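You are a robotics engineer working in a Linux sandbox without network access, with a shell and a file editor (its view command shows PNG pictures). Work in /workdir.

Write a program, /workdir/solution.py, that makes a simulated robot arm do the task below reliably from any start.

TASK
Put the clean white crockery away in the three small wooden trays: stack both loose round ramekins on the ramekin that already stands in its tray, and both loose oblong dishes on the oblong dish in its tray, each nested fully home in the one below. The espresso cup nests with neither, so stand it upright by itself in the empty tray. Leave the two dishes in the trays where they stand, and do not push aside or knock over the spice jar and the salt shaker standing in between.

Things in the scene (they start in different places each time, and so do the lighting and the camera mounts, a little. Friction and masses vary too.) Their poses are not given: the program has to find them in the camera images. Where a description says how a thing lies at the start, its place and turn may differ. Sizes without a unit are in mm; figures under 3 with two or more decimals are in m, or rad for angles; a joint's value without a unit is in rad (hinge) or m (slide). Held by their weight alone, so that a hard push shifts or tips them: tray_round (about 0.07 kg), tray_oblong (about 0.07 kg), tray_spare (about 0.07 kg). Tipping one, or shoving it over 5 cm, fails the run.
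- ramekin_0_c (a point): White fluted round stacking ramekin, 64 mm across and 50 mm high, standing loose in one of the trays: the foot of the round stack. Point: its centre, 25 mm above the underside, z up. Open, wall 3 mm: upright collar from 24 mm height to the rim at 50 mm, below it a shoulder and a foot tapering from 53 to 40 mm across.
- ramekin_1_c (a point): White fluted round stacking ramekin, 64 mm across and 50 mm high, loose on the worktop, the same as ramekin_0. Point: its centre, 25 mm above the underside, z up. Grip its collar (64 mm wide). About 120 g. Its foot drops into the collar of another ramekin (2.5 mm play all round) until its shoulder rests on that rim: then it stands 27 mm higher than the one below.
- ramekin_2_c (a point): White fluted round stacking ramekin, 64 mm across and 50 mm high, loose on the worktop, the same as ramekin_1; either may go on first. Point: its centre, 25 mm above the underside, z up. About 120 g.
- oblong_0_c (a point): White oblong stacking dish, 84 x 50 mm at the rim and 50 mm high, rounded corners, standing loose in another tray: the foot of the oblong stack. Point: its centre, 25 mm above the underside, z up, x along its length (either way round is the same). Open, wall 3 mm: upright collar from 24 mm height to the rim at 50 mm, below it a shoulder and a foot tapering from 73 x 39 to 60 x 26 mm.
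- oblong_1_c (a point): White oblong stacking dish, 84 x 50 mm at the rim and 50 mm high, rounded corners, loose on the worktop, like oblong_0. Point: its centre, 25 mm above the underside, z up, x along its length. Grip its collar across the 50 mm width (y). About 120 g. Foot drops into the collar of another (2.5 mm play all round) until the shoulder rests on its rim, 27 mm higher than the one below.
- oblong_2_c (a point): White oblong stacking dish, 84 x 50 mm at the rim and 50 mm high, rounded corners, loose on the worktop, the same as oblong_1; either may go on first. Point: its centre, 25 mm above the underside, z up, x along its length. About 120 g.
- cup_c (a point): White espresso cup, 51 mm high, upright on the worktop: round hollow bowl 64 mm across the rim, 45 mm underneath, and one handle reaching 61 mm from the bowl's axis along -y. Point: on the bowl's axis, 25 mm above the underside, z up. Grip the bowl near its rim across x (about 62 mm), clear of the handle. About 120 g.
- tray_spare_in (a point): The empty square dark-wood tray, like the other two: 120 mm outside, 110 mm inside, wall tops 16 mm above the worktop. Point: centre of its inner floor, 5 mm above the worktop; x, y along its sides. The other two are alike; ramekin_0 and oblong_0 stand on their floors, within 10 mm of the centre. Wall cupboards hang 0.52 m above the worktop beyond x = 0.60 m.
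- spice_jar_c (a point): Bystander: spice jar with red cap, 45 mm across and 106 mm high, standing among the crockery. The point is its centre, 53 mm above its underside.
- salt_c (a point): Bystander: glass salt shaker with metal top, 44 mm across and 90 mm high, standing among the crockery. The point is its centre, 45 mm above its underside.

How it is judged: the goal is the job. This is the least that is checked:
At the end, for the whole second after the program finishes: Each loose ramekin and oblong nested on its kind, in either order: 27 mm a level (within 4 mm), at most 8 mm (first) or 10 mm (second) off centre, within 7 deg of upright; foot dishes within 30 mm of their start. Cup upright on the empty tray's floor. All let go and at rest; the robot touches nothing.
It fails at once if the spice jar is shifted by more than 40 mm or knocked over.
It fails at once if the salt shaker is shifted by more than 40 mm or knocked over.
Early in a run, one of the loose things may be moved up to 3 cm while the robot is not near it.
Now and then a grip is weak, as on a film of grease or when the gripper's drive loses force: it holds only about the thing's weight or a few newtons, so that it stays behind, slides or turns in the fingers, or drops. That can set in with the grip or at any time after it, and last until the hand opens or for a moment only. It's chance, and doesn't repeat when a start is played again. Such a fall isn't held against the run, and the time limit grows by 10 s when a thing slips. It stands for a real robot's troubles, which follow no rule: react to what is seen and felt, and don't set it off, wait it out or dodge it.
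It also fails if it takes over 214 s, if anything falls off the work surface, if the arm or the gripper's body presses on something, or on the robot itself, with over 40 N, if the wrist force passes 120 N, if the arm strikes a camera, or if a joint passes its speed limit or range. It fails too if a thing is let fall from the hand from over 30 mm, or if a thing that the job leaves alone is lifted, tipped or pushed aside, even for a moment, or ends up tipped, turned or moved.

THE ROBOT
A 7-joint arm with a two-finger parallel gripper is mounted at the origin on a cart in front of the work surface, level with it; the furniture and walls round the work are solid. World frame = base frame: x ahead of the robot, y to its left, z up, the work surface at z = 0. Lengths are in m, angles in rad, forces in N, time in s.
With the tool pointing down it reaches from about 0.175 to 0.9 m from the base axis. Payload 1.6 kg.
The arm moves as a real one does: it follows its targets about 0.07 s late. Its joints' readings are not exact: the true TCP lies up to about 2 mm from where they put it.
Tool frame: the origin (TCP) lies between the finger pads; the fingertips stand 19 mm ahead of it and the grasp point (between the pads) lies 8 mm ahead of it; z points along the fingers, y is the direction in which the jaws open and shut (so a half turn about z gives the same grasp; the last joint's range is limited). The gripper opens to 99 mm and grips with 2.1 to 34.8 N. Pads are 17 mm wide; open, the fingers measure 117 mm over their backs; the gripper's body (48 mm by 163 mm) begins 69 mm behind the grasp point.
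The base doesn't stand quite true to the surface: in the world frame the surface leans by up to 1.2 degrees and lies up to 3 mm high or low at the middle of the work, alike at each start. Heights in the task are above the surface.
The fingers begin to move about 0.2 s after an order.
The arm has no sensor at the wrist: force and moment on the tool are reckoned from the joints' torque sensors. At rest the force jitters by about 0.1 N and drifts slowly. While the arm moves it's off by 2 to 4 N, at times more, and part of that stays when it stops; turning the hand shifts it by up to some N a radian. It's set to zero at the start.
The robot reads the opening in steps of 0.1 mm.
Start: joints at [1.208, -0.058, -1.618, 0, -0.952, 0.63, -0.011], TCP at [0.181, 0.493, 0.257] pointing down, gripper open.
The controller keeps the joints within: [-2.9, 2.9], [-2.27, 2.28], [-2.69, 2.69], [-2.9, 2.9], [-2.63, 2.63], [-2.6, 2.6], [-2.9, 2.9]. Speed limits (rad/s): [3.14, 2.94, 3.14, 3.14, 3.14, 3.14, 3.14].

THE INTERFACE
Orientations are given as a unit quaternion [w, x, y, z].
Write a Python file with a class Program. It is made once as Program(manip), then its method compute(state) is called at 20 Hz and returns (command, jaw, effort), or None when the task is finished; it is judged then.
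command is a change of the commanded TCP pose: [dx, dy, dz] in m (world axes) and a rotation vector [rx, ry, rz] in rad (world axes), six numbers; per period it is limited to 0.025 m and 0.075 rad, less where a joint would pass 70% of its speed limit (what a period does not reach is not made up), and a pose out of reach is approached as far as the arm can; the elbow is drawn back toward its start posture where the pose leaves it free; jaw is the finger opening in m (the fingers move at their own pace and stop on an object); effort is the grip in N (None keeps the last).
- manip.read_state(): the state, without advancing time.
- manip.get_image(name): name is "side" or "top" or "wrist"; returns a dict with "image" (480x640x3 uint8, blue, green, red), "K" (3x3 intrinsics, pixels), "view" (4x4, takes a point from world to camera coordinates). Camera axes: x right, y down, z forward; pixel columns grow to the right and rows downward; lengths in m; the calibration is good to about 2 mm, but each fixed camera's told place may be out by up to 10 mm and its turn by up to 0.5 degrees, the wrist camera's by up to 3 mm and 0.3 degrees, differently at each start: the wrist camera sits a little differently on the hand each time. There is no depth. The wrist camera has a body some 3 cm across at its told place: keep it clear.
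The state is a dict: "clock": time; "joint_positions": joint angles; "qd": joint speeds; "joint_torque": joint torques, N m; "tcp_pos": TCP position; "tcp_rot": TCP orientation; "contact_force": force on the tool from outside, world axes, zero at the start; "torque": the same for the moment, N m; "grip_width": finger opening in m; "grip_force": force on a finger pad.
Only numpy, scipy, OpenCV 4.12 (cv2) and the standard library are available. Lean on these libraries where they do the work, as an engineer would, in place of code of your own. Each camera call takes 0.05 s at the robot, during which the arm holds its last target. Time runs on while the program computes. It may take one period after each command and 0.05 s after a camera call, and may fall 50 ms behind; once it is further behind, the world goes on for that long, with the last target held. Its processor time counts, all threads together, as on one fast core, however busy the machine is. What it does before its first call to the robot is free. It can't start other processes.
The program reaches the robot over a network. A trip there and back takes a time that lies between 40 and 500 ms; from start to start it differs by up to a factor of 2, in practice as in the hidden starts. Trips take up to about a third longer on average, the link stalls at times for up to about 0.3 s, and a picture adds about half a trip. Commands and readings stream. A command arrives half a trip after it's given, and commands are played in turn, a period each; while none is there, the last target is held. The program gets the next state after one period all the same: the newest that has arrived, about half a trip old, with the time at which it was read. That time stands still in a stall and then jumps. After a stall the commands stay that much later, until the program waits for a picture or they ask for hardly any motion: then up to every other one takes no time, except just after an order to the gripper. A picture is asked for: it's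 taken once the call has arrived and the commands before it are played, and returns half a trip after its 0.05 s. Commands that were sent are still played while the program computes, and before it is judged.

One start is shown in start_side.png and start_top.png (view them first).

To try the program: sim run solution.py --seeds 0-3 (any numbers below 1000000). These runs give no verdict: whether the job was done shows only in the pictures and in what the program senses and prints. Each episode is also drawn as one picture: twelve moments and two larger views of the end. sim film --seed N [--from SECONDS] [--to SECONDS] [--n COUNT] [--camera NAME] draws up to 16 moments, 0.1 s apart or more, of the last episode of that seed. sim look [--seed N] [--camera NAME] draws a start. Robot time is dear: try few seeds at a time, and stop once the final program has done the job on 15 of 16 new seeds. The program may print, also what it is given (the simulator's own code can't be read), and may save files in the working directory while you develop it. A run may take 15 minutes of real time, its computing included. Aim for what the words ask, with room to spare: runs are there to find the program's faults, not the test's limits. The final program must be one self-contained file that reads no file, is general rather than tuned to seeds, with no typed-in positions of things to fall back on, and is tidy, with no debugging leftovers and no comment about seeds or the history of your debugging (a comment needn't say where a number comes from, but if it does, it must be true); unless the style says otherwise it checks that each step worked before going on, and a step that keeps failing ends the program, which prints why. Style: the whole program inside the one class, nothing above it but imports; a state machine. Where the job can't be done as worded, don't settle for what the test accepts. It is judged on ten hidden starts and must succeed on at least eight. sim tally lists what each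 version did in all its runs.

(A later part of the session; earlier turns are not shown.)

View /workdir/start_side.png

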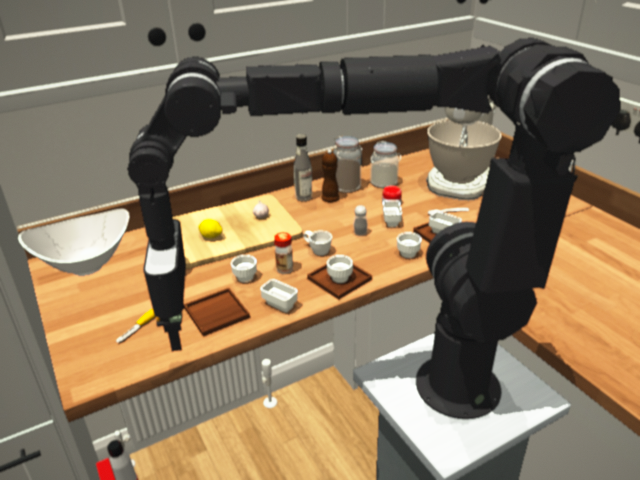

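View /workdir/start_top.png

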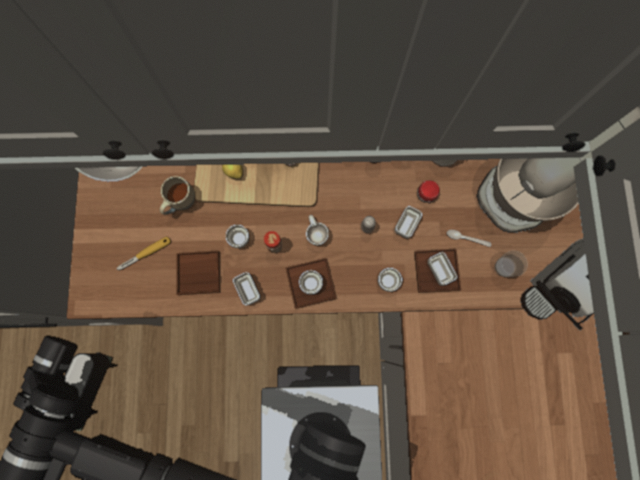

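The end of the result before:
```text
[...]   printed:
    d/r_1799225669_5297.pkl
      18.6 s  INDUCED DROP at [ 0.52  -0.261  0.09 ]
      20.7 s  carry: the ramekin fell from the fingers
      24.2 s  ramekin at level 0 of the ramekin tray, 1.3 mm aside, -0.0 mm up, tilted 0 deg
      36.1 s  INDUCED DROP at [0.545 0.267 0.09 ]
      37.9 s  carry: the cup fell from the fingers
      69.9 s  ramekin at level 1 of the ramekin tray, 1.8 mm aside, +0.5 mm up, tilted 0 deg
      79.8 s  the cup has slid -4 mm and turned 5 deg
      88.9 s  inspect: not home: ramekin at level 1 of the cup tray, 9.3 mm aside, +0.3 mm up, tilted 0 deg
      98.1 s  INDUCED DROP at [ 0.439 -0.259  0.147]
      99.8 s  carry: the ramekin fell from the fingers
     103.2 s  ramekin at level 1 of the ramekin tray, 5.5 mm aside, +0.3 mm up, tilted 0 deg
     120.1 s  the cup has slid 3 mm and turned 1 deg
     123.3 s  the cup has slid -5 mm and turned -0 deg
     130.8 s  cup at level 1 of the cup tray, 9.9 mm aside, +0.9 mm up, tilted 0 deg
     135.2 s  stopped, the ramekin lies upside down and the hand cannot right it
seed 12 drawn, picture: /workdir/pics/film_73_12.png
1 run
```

```bash
cd /workdir; md5sum solution.py; sim run solution.py --seeds 400-403 | tee f1.txt; sim run solution.py --seeds 404-407 | tee f2.txt
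```

```text
9b4c848c0aabb570a64dda19bb64f31c  solution.py
seed 400: ran (100.2 s, 1.16 s of it while the program computed)
  peaks (forces smoothed over 0.04 s; joint_speed as a share of its limit): {'wrist_N': 17.35, 'joint_speed': 0.43}
  printed:
      18.8 s  the oblong has slid 5 mm and turned -1 deg
      24.4 s  oblong at level 1 of the oblong tray, 0.1 mm aside, +0.8 mm up, tilted 0 deg
      41.4 s  ramekin at level 1 of the ramekin tray, 0.4 mm aside, +0.2 mm up, tilted 0 deg
      59.0 s  ramekin at level 2 of the ramekin tray, 0.4 mm aside, +0.4 mm up, tilted 0 deg
      68.1 s  the oblong has slid 1 mm and turned 6 deg
      72.4 s  the oblong has slid -0 mm and turned -6 deg
      79.1 s  oblong at level 2 of the oblong tray, 0.8 mm aside, +1.5 mm up, tilted 0 deg
      96.9 s  cup at level 1 of the cup tray, 8.2 mm aside, -0.0 mm up, tilted 0 deg
      98.7 s  done: everything is put away
seed 401: ran (102.82 s, 0.96 s of it while the program computed)
  peaks (forces smoothed over 0.04 s; joint_speed as a share of its limit): {'wrist_N': 20.32, 'joint_speed': 0.39}
  printed:
      25.5 s  ramekin at level 1 of the ramekin tray, 0.4 mm aside, -0.3 mm up, tilted 0 deg
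      43.8 s  cup at level 1 of the cup tray, 8.1 mm aside, +0.5 mm up, tilted 0 deg
      62.3 s  ramekin at level 2 of the ramekin tray, 0.5 mm aside, -0.3 mm up, tilted 0 deg
      79.5 s  oblong at level 1 of the oblong tray, 0.8 mm aside, +0.1 mm up, tilted 0 deg
      99.5 s  oblong at level 2 of the oblong tray, 1.2 mm aside, +0.6 mm up, tilted 0 deg
     101.3 s  done: everything is put away
seed 402: ran (100.95 s, 0.95 s of it while the program computed)
  peaks (forces smoothed over 0.04 s; joint_speed as a share of its limit): {'wrist_N': 17.9, 'joint_speed': 0.4}
  printed:
      24.4 s  cup at level 1 of the cup tray, 8.2 mm aside, -0.2 mm up, tilted 0 deg
      41.7 s  oblong at level 1 of the oblong tray, 0.3 mm aside, +0.2 mm up, tilted 0 deg
      61.8 s  oblong at level 2 of the oblong tray, 0.6 mm aside, +0.8 mm up, tilted 0 deg
      79.2 s  ramekin at level 1 of the ramekin tray, 0.5 mm aside, -0.5 mm up, tilted 0 deg
      92.2 s  the ramekin has slid 3 mm and turned -0 deg
      97.8 s  ramekin at level 2 of the ramekin tray, 0.8 mm aside, -0.2 mm up, tilted 0 deg
      99.4 s  done: everything is put away
seed 403: ran (103.09 s, 0.95 s of it while the program computed)
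  peaks (forces smoothed over 0.04 s; joint_speed as a share of its limit): {'wrist_N': 20.12, 'joint_speed': 0.5}
  printed:
      26.1 s  ramekin at level 1 of the ramekin tray, 0.4 mm aside, +0.1 mm up, tilted 0 deg
      45.6 s  oblong at level 1 of the oblong tray, 1.1 mm aside, +0.6 mm up, tilted 0 deg
      63.5 s  ramekin at level 2 of the ramekin tray, 0.3 mm aside, +0.3 mm up, tilted 0 deg
      81.6 s  oblong at level 2 of the oblong tray, 1.8 mm aside, +1.2 mm up, tilted 0 deg
      99.8 s  cup at level 1 of the cup tray, 8.5 mm aside, +0.5 mm up, tilted 0 deg
     101.6 s  done: everything is put away
seed 400 drawn, picture: /workdir/pics/film_77_400.png
seed 401 drawn, picture: /workdir/pics/film_77_401.png
seed 402 drawn, picture: /workdir/pics/film_77_402.png
seed 403 drawn, picture: /workdir/pics/film_77_403.png
4 run
seed 404: ran (107.54 s, 1.58 s of it while the program computed)
  peaks (forces smoothed over 0.04 s; joint_speed as a share of its limit): {'wrist_N': 19.22, 'joint_speed': 0.39}
  printed:
      25.9 s  oblong at level 1 of the oblong tray, 0.4 mm aside, +0.6 mm up, tilted 0 deg
      43.4 s  ramekin at level 1 of the ramekin tray, 0.3 mm aside, +0.5 mm up, tilted 0 deg
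      62.1 s  ramekin at level 2 of the ramekin tray, 0.5 mm aside, +0.9 mm up, tilted 0 deg
      82.2 s  oblong at level 2 of the oblong tray, 0.7 mm aside, +1.2 mm up, tilted 0 deg
     103.7 s  cup at level 1 of the cup tray, 8.1 mm aside, +1.1 mm up, tilted 0 deg
     106.0 s  done: everything is put away
seed 405: ran (117.89 s, 3.15 s of it while the program computed)
  peaks (forces smoothed over 0.04 s; joint_speed as a share of its limit): {'wrist_N': 18.41, 'joint_speed': 0.5}
  printed:
      28.6 s  oblong at level 1 of the oblong tray, 0.5 mm aside, +0.4 mm up, tilted 0 deg
      40.8 s  the ramekin has slid 5 mm and turned 1 deg
      50.2 s  ramekin at level 1 of the ramekin tray, 0.4 mm aside, +0.1 mm up, tilted 0 deg
      68.7 s  ramekin at level 2 of the ramekin tray, 0.4 mm aside, -0.0 mm up, tilted 0 deg
      76.9 s  the oblong has slid 1 mm and turned 6 deg
      80.8 s  the oblong has slid 1 mm and turned -5 deg
      91.1 s  oblong at level 2 of the oblong tray, 0.9 mm aside, +1.7 mm up, tilted 0 deg
     114.2 s  cup at level 1 of the cup tray, 8.4 mm aside, +0.7 mm up, tilted 0 deg
     116.4 s  done: everything is put away
seed 406: ran (97.92 s, 0.94 s of it while the program computed)
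  peaks (forces smoothed over 0.04 s; joint_speed as a share of its limit): {'wrist_N': 16.82, 'joint_speed': 0.44}
  printed:
      24.3 s  ramekin at level 1 of the ramekin tray, 0.1 mm aside, -0.2 mm up, tilted 0 deg
      42.6 s  cup at level 1 of the cup tray, 8.4 mm aside, +1.7 mm up, tilted 0 deg
      61.5 s  ramekin at level 2 of the ramekin tray, 0.3 mm aside, +0.2 mm up, tilted 0 deg
      79.2 s  oblong at level 1 of the oblong tray, 0.8 mm aside, +0.2 mm up, tilted 0 deg
      94.8 s  oblong at level 2 of the oblong tray, 0.8 mm aside, +0.7 mm up, tilted 0 deg
      96.4 s  done: everything is put away
seed 407: ran (99.53 s, 0.97 s of it while the program computed)
  peaks (forces smoothed over 0.04 s; joint_speed as a share of its limit): {'wrist_N': 18.76, 'joint_speed': 0.39}
  printed:
      24.4 s  ramekin at level 1 of the ramekin tray, 0.1 mm aside, -0.0 mm up, tilted 0 deg
      42.1 s  oblong at level 1 of the oblong tray, 0.6 mm aside, +0.2 mm up, tilted 0 deg
      60.5 s  ramekin at level 2 of the ramekin tray, 0.6 mm aside, +0.5 mm up, tilted 0 deg
      79.8 s  oblong at level 2 of the oblong tray, 0.2 mm aside, +0.9 mm up, tilted 0 deg
      96.4 s  cup at level 1 of the cup tray, 8.1 mm aside, +0.1 mm up, tilted 0 deg
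      98.0 s  done: everything is put away
seed 404 drawn, picture: /workdir/pics/film_81_404.png
seed 405 drawn, picture: /workdir/pics/film_81_405.png
seed 406 drawn, picture: /workdir/pics/film_81_406.png
seed 407 drawn, picture: /workdir/pics/film_81_407.png
4 run
```

```bash
cd /workdir; sim run solution.py --seeds 408-411 | tee f3.txt; sim run solution.py --seeds 412-415 | tee f4.txt
```

```text
seed 408: ran (97.69 s, 1.04 s of it while the program computed)
  peaks (forces smoothed over 0.04 s; joint_speed as a share of its limit): {'wrist_N': 18.84, 'joint_speed': 0.51}
  printed:
      24.6 s  ramekin at level 1 of the ramekin tray, 0.5 mm aside, -0.1 mm up, tilted 0 deg
      42.3 s  cup at level 1 of the cup tray, 8.3 mm aside, +0.9 mm up, tilted 0 deg
      61.4 s  ramekin at level 2 of the ramekin tray, 0.5 mm aside, -0.1 mm up, tilted 0 deg
      77.7 s  oblong at level 1 of the oblong tray, 0.8 mm aside, +0.4 mm up, tilted 0 deg
      94.6 s  oblong at level 2 of the oblong tray, 0.7 mm aside, +1.0 mm up, tilted 0 deg
      96.2 s  done: everything is put away
seed 409: ran (106.8 s, 1.11 s of it while the program computed)
  peaks (forces smoothed over 0.04 s; joint_speed as a share of its limit): {'wrist_N': 22.82, 'joint_speed': 0.39}
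  printed:
      26.7 s  oblong at level 1 of the oblong tray, 0.3 mm aside, +0.2 mm up, tilted 0 deg
      46.9 s  oblong at level 2 of the oblong tray, 0.6 mm aside, +0.7 mm up, tilted 0 deg
      66.1 s  cup at level 1 of the cup tray, 8.0 mm aside, -0.9 mm up, tilted 0 deg
      83.4 s  ramekin at level 1 of the ramekin tray, 0.2 mm aside, -0.3 mm up, tilted 0 deg
     103.4 s  ramekin at level 2 of the ramekin tray, 0.1 mm aside, -0.1 mm up, tilted 0 deg
     105.2 s  done: everything is put away
seed 410: ran (100.01 s, 1.05 s of it while the program computed)
  peaks (forces smoothed over 0.04 s; joint_speed as a share of its limit): {'wrist_N': 19.36, 'joint_speed': 0.39}
  printed:
      25.5 s  ramekin at level 1 of the ramekin tray, 0.3 mm aside, -0.0 mm up, tilted 0 deg
      43.6 s  ramekin at level 2 of the ramekin tray, 0.7 mm aside, +0.3 mm up, tilted 0 deg
      61.2 s  oblong at level 1 of the oblong tray, 0.5 mm aside, -0.1 mm up, tilted 0 deg
      78.8 s  cup at level 1 of the cup tray, 8.1 mm aside, +0.6 mm up, tilted 0 deg
      97.0 s  oblong at level 2 of the oblong tray, 0.8 mm aside, +1.2 mm up, tilted 0 deg
      98.5 s  done: everything is put away
seed 411: ran (138.0 s, 1.43 s of it while the program computed)
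  peaks (forces smoothed over 0.04 s; joint_speed as a share of its limit): {'wrist_N': 24.5, 'joint_speed': 0.4}
  printed:
      19.6 s  the cup has slid -1 mm and turned 5 deg
      26.1 s  inspect: not home: ramekin at level 1 of the cup tray, 9.9 mm aside, -0.8 mm up, tilted 0 deg
      42.6 s  ramekin at level 1 of the ramekin tray, 0.7 mm aside, -0.2 mm up, tilted 0 deg
      66.3 s  cup at level 1 of the cup tray, 8.1 mm aside, +0.5 mm up, tilted 0 deg
      85.8 s  ramekin at level 2 of the ramekin tray, 0.6 mm aside, +0.2 mm up, tilted 0 deg
      95.0 s  the oblong has slid 1 mm and turned 5 deg
      97.6 s  the oblong has slid 0 mm and turned -5 deg
     104.6 s  oblong at level 1 of the oblong tray, 0.6 mm aside, +0.5 mm up, tilted 0 deg
     118.1 s  lift: the oblong slips in the fingers
     134.5 s  oblong at level 2 of the oblong tray, 0.3 mm aside, +0.8 mm up, tilted 0 deg
     136.4 s  done: everything is put away
seed 408 drawn, picture: /workdir/pics/film_85_408.png
seed 409 drawn, picture: /workdir/pics/film_85_409.png
seed 410 drawn, picture: /workdir/pics/film_85_410.png
seed 411 drawn, picture: /workdir/pics/film_85_411.png
4 run
seed 412: ran (110.41 s, 0.82 s of it while the program computed)
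  peaks (forces smoothed over 0.04 s; joint_speed as a share of its limit): {'wrist_N': 22.93, 'joint_speed': 0.4}
  printed:
      28.7 s  oblong at level 1 of the oblong tray, 0.6 mm aside, +0.6 mm up, tilted 0 deg
      49.6 s  cup at level 1 of the cup tray, 8.6 mm aside, -0.4 mm up, tilted 0 deg
      68.8 s  oblong at level 2 of the oblong tray, 1.4 mm aside, +1.3 mm up, tilted 0 deg
      88.1 s  ramekin at level 1 of the ramekin tray, 0.3 mm aside, +0.1 mm up, tilted 0 deg
     107.0 s  ramekin at level 2 of the ramekin tray, 0.9 mm aside, +0.5 mm up, tilted 0 deg
     108.8 s  done: everything is put away
seed 413: ran (106.67 s, 0.82 s of it while the program computed)
  peaks (forces smoothed over 0.04 s; joint_speed as a share of its limit): {'wrist_N': 29.35, 'joint_speed': 0.45}
  printed:
      27.5 s  cup at level 1 of the cup tray, 7.5 mm aside, -1.0 mm up, tilted 0 deg
      46.7 s  oblong at level 1 of the oblong tray, 1.1 mm aside, +0.2 mm up, tilted 0 deg
      65.4 s  oblong at level 2 of the oblong tray, 1.5 mm aside, +0.8 mm up, tilted 0 deg
      84.6 s  ramekin at level 1 of the ramekin tray, 0.5 mm aside, -0.1 mm up, tilted 0 deg
     103.4 s  ramekin at level 2 of the ramekin tray, 0.8 mm aside, +0.2 mm up, tilted 0 deg
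     105.1 s  done: everything is put away
seed 414: ran (105.52 s, 1.06 s of it while the program computed)
  peaks (forces smoothed over 0.04 s; joint_speed as a share of its limit): {'wrist_N': 20.58, 'joint_speed': 0.39}
  printed:
      26.1 s  ramekin at level 1 of the ramekin tray, 0.4 mm aside, -0.0 mm up, tilted 0 deg
      45.8 s  ramekin at level 2 of the ramekin tray, 0.6 mm aside, +0.6 mm up, tilted 0 deg
      65.3 s  oblong at level 1 of the oblong tray, 0.3 mm aside, +0.7 mm up, tilted 0 deg
      81.9 s  cup at level 1 of the cup tray, 8.6 mm aside, +0.4 mm up, tilted 0 deg
      91.6 s  the oblong has slid -0 mm and turned 5 deg
      95.6 s  the oblong has slid 1 mm and turned -5 deg
     102.4 s  oblong at level 2 of the oblong tray, 0.7 mm aside, +1.3 mm up, tilted 0 deg
     104.0 s  done: everything is put away
seed 415: ran (104.99 s, 0.86 s of it while the program computed)
  peaks (forces smoothed over 0.04 s; joint_speed as a share of its limit): {'wrist_N': 22.38, 'joint_speed': 0.4}
  printed:
      26.2 s  ramekin at level 1 of the ramekin tray, 0.4 mm aside, -0.1 mm up, tilted 0 deg
      46.3 s  ramekin at level 2 of the ramekin tray, 0.2 mm aside, +0.5 mm up, tilted 0 deg
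      66.2 s  cup at level 1 of the cup tray, 8.4 mm aside, +0.2 mm up, tilted 0 deg
      84.2 s  oblong at level 1 of the oblong tray, 0.6 mm aside, +0.2 mm up, tilted 0 deg
     101.7 s  oblong at level 2 of the oblong tray, 0.7 mm aside, +0.7 mm up, tilted 0 deg
     103.5 s  done: everything is put away
seed 412 drawn, picture: /workdir/pics/film_89_412.png
seed 413 drawn, picture: /workdir/pics/film_89_413.png
seed 414 drawn, picture: /workdir/pics/film_89_414.png
seed 415 drawn, picture: /workdir/pics/film_89_415.png
4 run
```

```bash
cd /workdir; for s in $(seq 400 415); do f=$(sim film --seed $s --from 0 --to 300 --n 2 --camera top | sed 's/picture: //'); cp $f pics/se_$s.png; done; python3 - <<'E'
import cv2,numpy as np
a=[cv2.imread(f'pics/se_{s}.png') for s in range(400,416)];print(a[0].shape)
o=[]
for s,i in zip(range(400,416),a):
    h,w=i.shape[:2];w2=int(h*4/3) if w>h*2 else w//2
    t=[cv2.resize(i[:int(w2*.75),k*w2:(k+1)*w2],(640,480))[150:325,100:560] for k in (0,1)]
    o.append(cv2.putText(np.hstack(t),str(s),(0,20),0,.7,(0,255,255),2))
cv2.imwrite('m.png',np.hstack([np.vstack(o[:8]),np.vstack(o[8:])]))
E
sim film --seed 411 --from 9 --to 26 --n 12 --camera wrist
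```

View /workdir/m.png

```text
(450, 1200, 3)
picture: /workdir/pics/part_22_411.png
```

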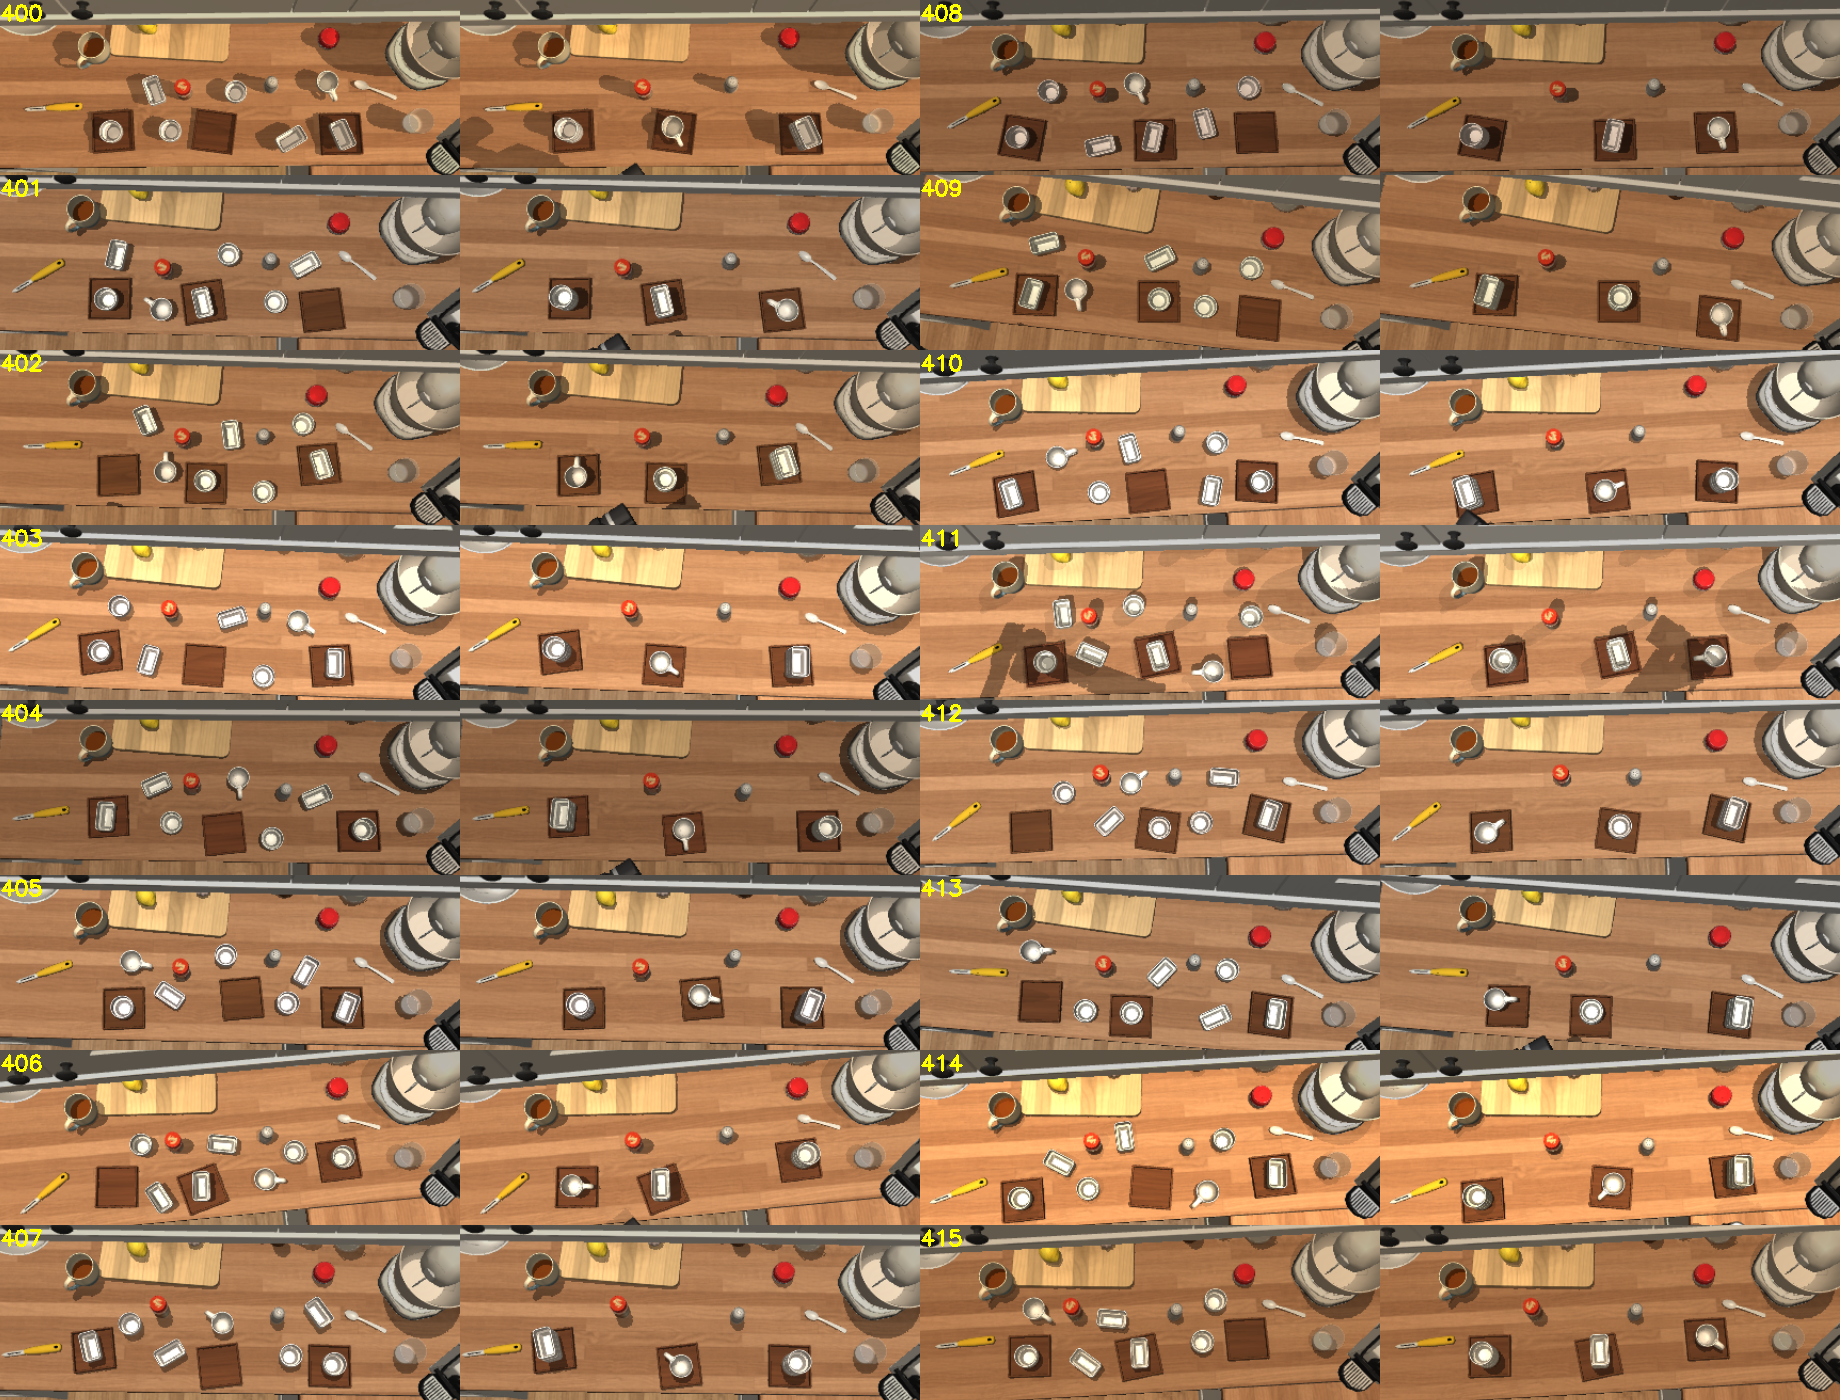

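View /workdir/pics/part_22_411.png

```bash
cd /workdir; md5sum solution.py; sim tally | tail -25; grep -nE "seed|debug|TODO|open\(|pickle" solution.py; sed -n 345,620p solution.py
```

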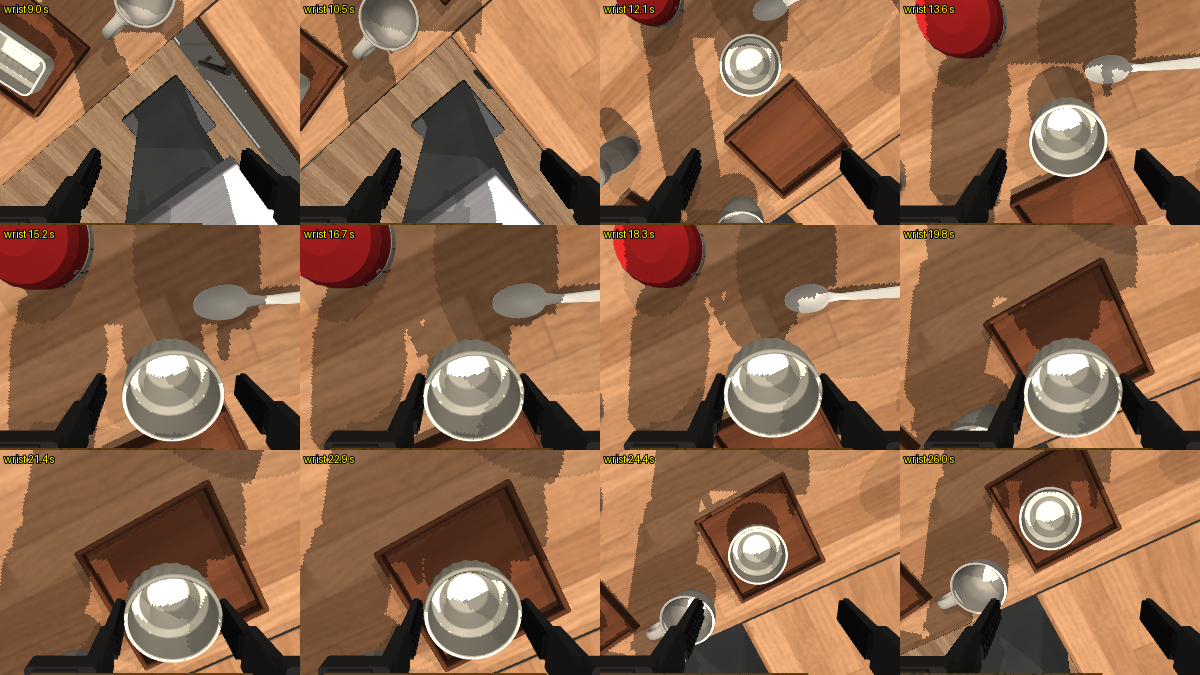

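```text
9b4c848c0aabb570a64dda19bb64f31c  solution.py
versions 1-3: 4 runs
version 4, dev.py: 4 runs, on seeds 3-6; peak wrist force 26 N, highest fall 37 mm, largest shift of a thing to be left alone 2 mm
version 5, dev.py: 6 runs, on seeds 7-12; peak wrist force 24 N, highest fall 0 mm, largest shift of a thing to be left alone 1 mm
version 6, drop.py: 4 runs, on seeds 10-13; peak wrist force 18 N, highest fall 21 mm, largest shift of a thing to be left alone 46 mm
version 7, drop.py: 3 runs, on seeds 10-12; peak wrist force 96 N, highest fall 39 mm, largest shift of a thing to be left alone 43 mm
version 8, drop.py: 3 runs, on seeds 11-12,14; peak wrist force 21 N, highest fall 37 mm, largest shift of a thing to be left alone 33 mm
version 9, solution.py: 4 runs, on seeds 100-103; peak wrist force 24 N, highest fall 0 mm, largest shift of a thing to be left alone 0 mm
version 10, p2.py: 1 runs, on seeds 102; peak wrist force 0 N, highest fall 0 mm, largest shift of a thing to be left alone 0 mm
version 11, solution.py: 8 runs, on seeds 200-207; peak wrist force 28 N, highest fall 0 mm, largest shift of a thing to be left alone 1 mm
version 12, p2.py: 32 runs, on seeds 204-205,300-329; peak wrist force 0 N, highest fall 0 mm, largest shift of a thing to be left alone 0 mm
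version 13, drop.py: 3 runs, on seeds 11-12,15; peak wrist force 23 N, highest fall 46 mm, largest shift of a thing to be left alone 3 mm
version 14, drop.py: 1 runs, on seeds 12; peak wrist force 18 N, highest fall 37 mm, largest shift of a thing to be left alone 4 mm
version 15, solution.py as it stands: 16 runs, on seeds 400-415; peak wrist force 29 N, highest fall 0 mm, largest shift of a thing to be left alone 2 mm
        """Rim centre of a dish that is home at this level of a site."""
        if site.kind == "cup":
            xy = self.to_world(site.seen)
            return np.r_[xy, self.table_z(xy) + self.TRAY_FLOOR + self.HEIGHT["cup"]]
        return np.r_[site.top.pos[:2], site.floor[2] + self.HEIGHT[site.kind] + level * self.LEVEL]

    def loose(self):
        """The dishes of the last survey that are not part of a stack."""
        tops = [s.top.pos for s in self.sites.values() if s.top]
        found = []
        for dish in self.dishes:
            dish.pos[:2] = self.to_world(dish.seen)
            if all(np.linalg.norm((dish.pos - top)[:2]) > 0.042 for top in tops):
                found.append(dish)
        return found

    def footprint(self, kind):
        """Discs (x, y, radius) that cover a dish seen from above; a cup's handle is along x."""
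        a, b, r = self.RIM[kind]
        if kind == "oblong":
            return np.array([(x, y, r) for x in (r - a, a - r) for y in (r - b, b - r)]
                            + [(x, 0, b) for x in (b - a, 0, a - b)])
        return np.array([(0, 0, r)] + [(0.037, 0, 0.01), (0.052, 0, 0.01)] * (kind == "cup"))

    def obstacles(self, but):
        """Discs (x, y, radius, top, weight in planning a path) for everything but one dish."""
        discs = [np.r_[self.to_world(c[:2]), c[2], c[3] + self.table_z(c), 10] for c in self.clutter]
        discs = [c for c in discs if np.linalg.norm(c[:2] - but.pos[:2]) > 0.036]   # nearer is part of it
        others = [d for d in self.loose()
                  if d.seen is not but.seen and np.linalg.norm((d.pos - but.pos)[:2]) > 0.04]
        for dish in others + [s.top for s in self.sites.values() if s.top]:
            shape = self.footprint(dish.kind)
            centres = dish.pos[:2] + self.spin(shape[:, :2], self.heading(dish.turn))
            discs += [np.r_[c, r, dish.pos[2], 2] for c, r in zip(centres, shape[:, 2])]
        return np.array(discs)

    # ------------------------------------------------------------------ planning

    @staticmethod
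    def spin(xy, angle):
        c, s = np.cos(angle), np.sin(angle)
        return np.stack([c * xy[..., 0] - s * xy[..., 1], s * xy[..., 0] + c * xy[..., 1]], -1)

    @staticmethod
    def wrap(angle, period=2 * np.pi):
        return (angle + period / 2) % period - period / 2

    @staticmethod
    def tilt(turn):
        return np.arccos(np.clip(turn.as_matrix()[2, 2], -1, 1))

    @staticmethod
    def heading(turn):
        return np.arctan2(*turn.as_matrix()[1::-1, 0])

    def room(self, discs, hand, opening):
        """Least gap between the open hand and the obstacles, sideways or above them."""
        def face(xs, ys, z):
            return np.reshape(np.meshgrid(xs, ys, z), (3, -1)).T

        finger = opening / 2 * np.array([-1, 1])
        points = np.vstack([face([-0.009, 0, 0.009], np.r_[finger, finger + [-0.009, 0.009]], 0.019),
                            face([-0.014, 0, 0.014], finger + [-0.016, 0.016], -0.02),
                            face(np.linspace(-0.024, 0.024, 5), np.linspace(-0.082, 0.082, 13), -0.061),
                            face(np.linspace(-0.095, -0.03, 5), np.linspace(-0.032, 0.032, 5), -0.11)])
        points = hand[:3] + self.down(*hand[3:]).apply(points)
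        discs = discs[np.linalg.norm(discs[:, :2] - hand[:2], axis=1) < 0.2]
        aside = np.linalg.norm(points[:, None, :2] - discs[:, :2], axis=2) - discs[:, 2]
        return np.maximum(aside, points[:, 2:] - discs[:, 3]).min(initial=0.1)

    def plan_grasp(self, dish):
        """The grasp with the most room. The jaws stay level; the hand takes half of a dish's tilt."""
        # Directions of the jaws in the dish's frame, the width there, and what speaks against it.
        if dish.kind == "oblong":
            options = [(np.pi / 2, 0.050, 0), (0, 0.084, 0.02)]
        elif dish.kind == "cup" and self.tilt(dish.turn) < 0.8:     # lying, its handle is below the jaws
            options = [(np.pi / 2 + t, 0.063, 0.03 * abs(t)) for t in np.linspace(-0.7, 0.7, 15)]
        else:
            options = [(t, 0.064, 0) for t in np.arange(30) * np.pi / 30]
        discs, axis, plans = self.obstacles(dish), dish.turn.apply([0, 0, 1]), []
        for direction, width, cost in options:
            jaws = dish.turn.apply([np.cos(direction), np.sin(direction), 0])
            yaw = self.wrap(np.arctan2(-jaws[0], jaws[1]), np.pi)
            tilt = np.arctan2(axis[:2] @ [np.cos(yaw), np.sin(yaw)], axis[2])
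            own_yaw = self.heading(Rotation.from_euler("ZY", [yaw, tilt]).inv() * dish.turn)
            if dish.kind == "oblong":
                own_yaw -= self.wrap(own_yaw, np.pi / 2)
            for depth in (0.010, 0.003):        # of the grasp point below the rim
                tcp = dish.pos - depth * axis - self.down(yaw, tilt / 2).apply([0, 0, 0.008])
                hand = np.r_[tcp, yaw, tilt / 2]
                room = self.room(discs, hand, width + 0.014)
                merit = (min(room, 0.02) + 3 * min(room - 0.005, 0) + 2 * depth
                         - cost - 0.002 * abs(yaw) - 0.2 * jaws[2] ** 2 - (abs(jaws[2]) > 0.5))
                plans.append(SimpleNamespace(hand=hand, width=width, room=room, merit=merit,
                                             yaw=own_yaw, pitch=tilt / 2))
        return max(plans, key=lambda plan: plan.merit)

    def plan_placing(self):
        """The hand pose that puts the held dish upright in its place."""
        site, held = self.site, self.held
        rim = self.seat(site, site.count + 1)
        if site.kind == "oblong":
            yaws = self.wrap(self.heading(site.top.turn) - held.yaw + np.array([0, np.pi]))
            yaws = yaws[np.abs(yaws - np.arctan2(rim[1], rim[0])) < 2.5]     # within the last joint's range
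        else:
            yaws = np.linspace(-1.5, 1.5, 21)
        discs = self.obstacles(self.dish)
        discs = discs[np.linalg.norm(discs[:, :2] - rim[:2], axis=1) > 0.04]
        hands = [np.r_[rim - self.down(yaw, -held.pitch).apply(held.offset), yaw, -held.pitch]
                 for yaw in yaws]
        hand = max(hands, key=lambda h: min(self.room(discs, h, held.width + 0.02), 0.025)
                   - 0.003 * abs(h[3] - self.hand[3]) - 0.03 * (abs(h[3]) > 1.9) - self.overreach(h).sum())
        if site.kind == "cup":      # a little off centre, so that the handle is within the walls
            hand[:2] -= self.spin(np.array([0.008, 0]), hand[3] + held.yaw)
        return hand

    def plan_path(self, goal):
        """Hand poses to above the goal: the curve that keeps lowest and passes over the least."""
        start, discs = self.hand, self.obstacles(self.dish)
        hang = self.HEIGHT[self.dish.kind] + self.held.offset[2]
        shape = self.footprint(self.dish.kind)
        shape[:, :2] = self.spin(shape[:, :2], self.held.yaw)
        shape = np.vstack([shape, [(0, s * (self.held.width / 2 + 0.005), 0.013) for s in (-1, 1)]])
        t = np.linspace(0, 1, 40)[:, None]
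        angles = start[3:] + (goal[3:] - start[3:]) * t * t * (3 - 2 * t)
        outline = self.spin(shape[None, :, :2], angles[:, :1])
        low, high = min(start[0], goal[0]), max(start[0], goal[0], 0.58)
        controls = [[np.array([x, start[1] + share * (goal[1] - start[1])])
                     for x in np.linspace(low - 0.02, high, 5) for share in shares]
                    for shares in ((0, 0.4), (0.6, 1))]
        ground = max(self.table_z(start), self.table_z(goal)) + 0.016    # the trays' walls
        best = (np.inf, None)
        for a in controls[0]:
            for b in controls[1]:
                xy = (1 - t) ** 3 * start[:2] + 3 * t * (1 - t) * ((1 - t) * a + t * b) + t ** 3 * goal[:2]
                near = discs[np.linalg.norm(xy[:, None] - discs[:, :2], axis=2).min(0) < 0.11]
                gap = (np.linalg.norm((xy[:, None] + outline)[:, :, None] - near[:, :2], axis=3)
                       - shape[:, 2, None] - near[:, 2]).min(1)
                under = np.where(gap < 0.012, near[:, 3], ground).max(1, initial=ground)
                along = np.r_[0, np.cumsum(np.linalg.norm(np.diff(xy, axis=0), axis=1))]
                ramp = np.maximum(np.abs(along - along[:, None]) - 0.012, 0)
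                z = (under - ramp).max(1) + 0.022    # room for the dish to slide down in the fingers
                risk = (np.clip(1 - gap / 0.03, 0, 1) * near[:, 3] * near[:, 4]).max(1, initial=0)
                cost = np.trapezoid(0.03 + z + risk, along) + 0.1 * z.max()
                if cost < best[0]:
                    best = cost, np.c_[xy, gaussian_filter1d(z, 0.7, mode="nearest") + hang, angles]
        path = best[1]
        if max(abs(start[4]), abs(goal[4])) > 0.12:     # a pitched hand hangs low to one side
            path[:, 2] = max(path[:, 2].max(), self.TRAVEL_Z + 0.02)
        return path

    # ------------------------------------------------------------------ motion

    @staticmethod
    def upright(yaw):
        return Rotation.from_euler("z", yaw)

    @staticmethod
    def down(yaw, pitch=0.0):
        return Rotation.from_euler("ZY", [yaw, np.pi + pitch])

    @staticmethod
    def overreach(hand):
        """How far the wrist would stand too near the cupboards ahead and on the right.

        Low down it fits under them.
        """
        x, y = hand[:2] + 0.42 * np.sin(hand[4]) * np.array([np.cos(hand[3]), np.sin(hand[3])])
        excess = np.maximum([x + 0.1 * abs(hand[4]) - 0.56, -0.40 - y], 0)
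        return excess * np.clip((hand[2] - 0.058) / 0.035, 0, 1)

    def orientation(self, hand):
        """The tool's rotation. Far out it leans, to keep the wrist clear of the cupboards."""
        ahead, right = self.overreach(hand) / (0.3 + 0.2 * abs(hand[4]))
        return Rotation.from_rotvec([-right, -ahead, 0]) * self.down(hand[3], hand[4])

    def reading(self):
        return self.now["tcp_pos"].copy(), Rotation.from_quat(self.now["tcp_rot"], scalar_first=True)

    def adopt_reading(self):
        self.sent = self.reading()
        x_axis = self.sent[1].apply([1, 0, 0])
        self.hand = np.r_[self.sent[0], np.arctan2(-x_axis[1], -x_axis[0]), 0]

    def step(self, hand):
        """The command that takes the target to this hand pose."""
        self.hand = np.array(hand, float)
        pos, turn = self.hand[:3].copy(), self.orientation(self.hand)
        command = np.r_[pos - self.sent[0], (turn * self.sent[1].inv()).as_rotvec()]
        self.sent = pos, turn
        return command

    def follow(self, path, speed, stop=None):
        """Runs through hand poses with a smooth start and end; True if stop() cut it short."""
        path = np.array(path, float)
        turns = Rotation.concatenate([self.orientation(p) for p in path])
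        lengths = np.linalg.norm(np.diff(path[:, :3], axis=0), axis=1)
        angles = (turns[1:] * turns[:-1].inv()).magnitude()
        times = np.r_[0, np.cumsum(np.maximum(lengths / speed, angles / 1.2) + 1e-6)]
        ramp = min(max(speed / 0.7, 0.25), 0.5)
        duration = times[-1] + ramp if times[-1] > ramp else 2 * np.sqrt(times[-1] * ramp)
        count = max(int(np.ceil(duration / self.PERIOD)), 2)
        clock = (np.arange(count) + 0.5) * self.PERIOD
        pace = np.sin(np.minimum(np.minimum(clock, clock[::-1]) / ramp, 1) * np.pi / 2) ** 1.5
        for time in np.cumsum(pace) / pace.sum() * times[-1]:
            if stop and stop():
                return True
            yield self.step([np.interp(time, times, column) for column in path.T])
        return False

    def move(self, hand, speed=0.3, stop=None):
        return (yield from self.follow(np.linspace(self.hand, hand, 12), speed, stop))

    def rise(self, z=TRAVEL_Z):
        if self.hand[2] < z - 0.001:
            yield from self.move([*self.hand[:2], z, *self.hand[3:]], speed=0.25)

    def wait(self, seconds, until=None):
        for _ in range(round(seconds / self.PERIOD)):
            if until and until():
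                return True
            yield np.zeros(6)
        return False

    def settle(self, stop=None):
        """Waits for the arm to rest at its target; True if stop() came first."""
        yield from self.wait(1.5, lambda: (stop and stop()) or (
            np.linalg.norm(self.now["tcp_pos"] - self.sent[0]) < 0.0015
            and np.abs(self.now["qd"]).max() < 0.02))
        return bool(stop and stop())

    def correct(self):
        """Makes up for any part of the commands that the controller has not carried out."""
        yield from self.settle()
        pos, turn = self.reading()
        off = np.linalg.norm(pos - self.sent[0]) > 0.0015 or (turn * self.sent[1].inv()).magnitude() > 0.012
        if off and np.linalg.norm(self.now["contact_force"]) < 10:
            target, self.sent = self.hand, (pos, turn)
            command = self.step(target)
            for _ in range(8):
                yield command / 8
            yield from self.settle()

    def force_guard(self, limit):
        """A test for the upward force on the tool having grown by the limit from now."""
        rest = self.now["contact_force"][2]
        return lambda: self.now["contact_force"][2] - rest > limit

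    def touch_down(self, slow_z, last_z):
        """Lowers the hand until the dish is borne; the height at which that was felt, or None."""
        borne = self.force_guard(6)
        stop = lambda: borne() or self.dropped()
        at = lambda z: [*self.hand[:2], min(z, self.hand[2]), *self.hand[3:]]
        felt = ((yield from self.move(at(slow_z), speed=0.035, stop=stop))
                or (yield from self.move(at(last_z), speed=0.007, stop=stop))
                or (yield from self.settle(stop)))
        if not felt or self.dropped():
            return None
        z = self.now["tcp_pos"][2]
        yield from self.move([*self.hand[:2], z + 0.0005, *self.hand[3:]], speed=0.05)
        return z

    def let_go(self, width):
        self.jaw = min(width + 0.02, self.OPEN)
        return (yield from self.wait(2.0, lambda: self.now["grip_width"] > self.jaw - 0.006))

    def dropped(self):
        """The fingers are closing on nothing, or have closed."""
        width = self.now["grip_width"]
        return width < 0.002 or (width < self.held.width - 0.008 and self.now["grip_force"] < 1)

    # ------------------------------------------------------------------ vision

    def snap(self, name):
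        """A picture taken with the arm at rest; the wrist camera's pose is corrected."""
        yield from self.wait(0.2 if name == "wrist" else 0.05)
```

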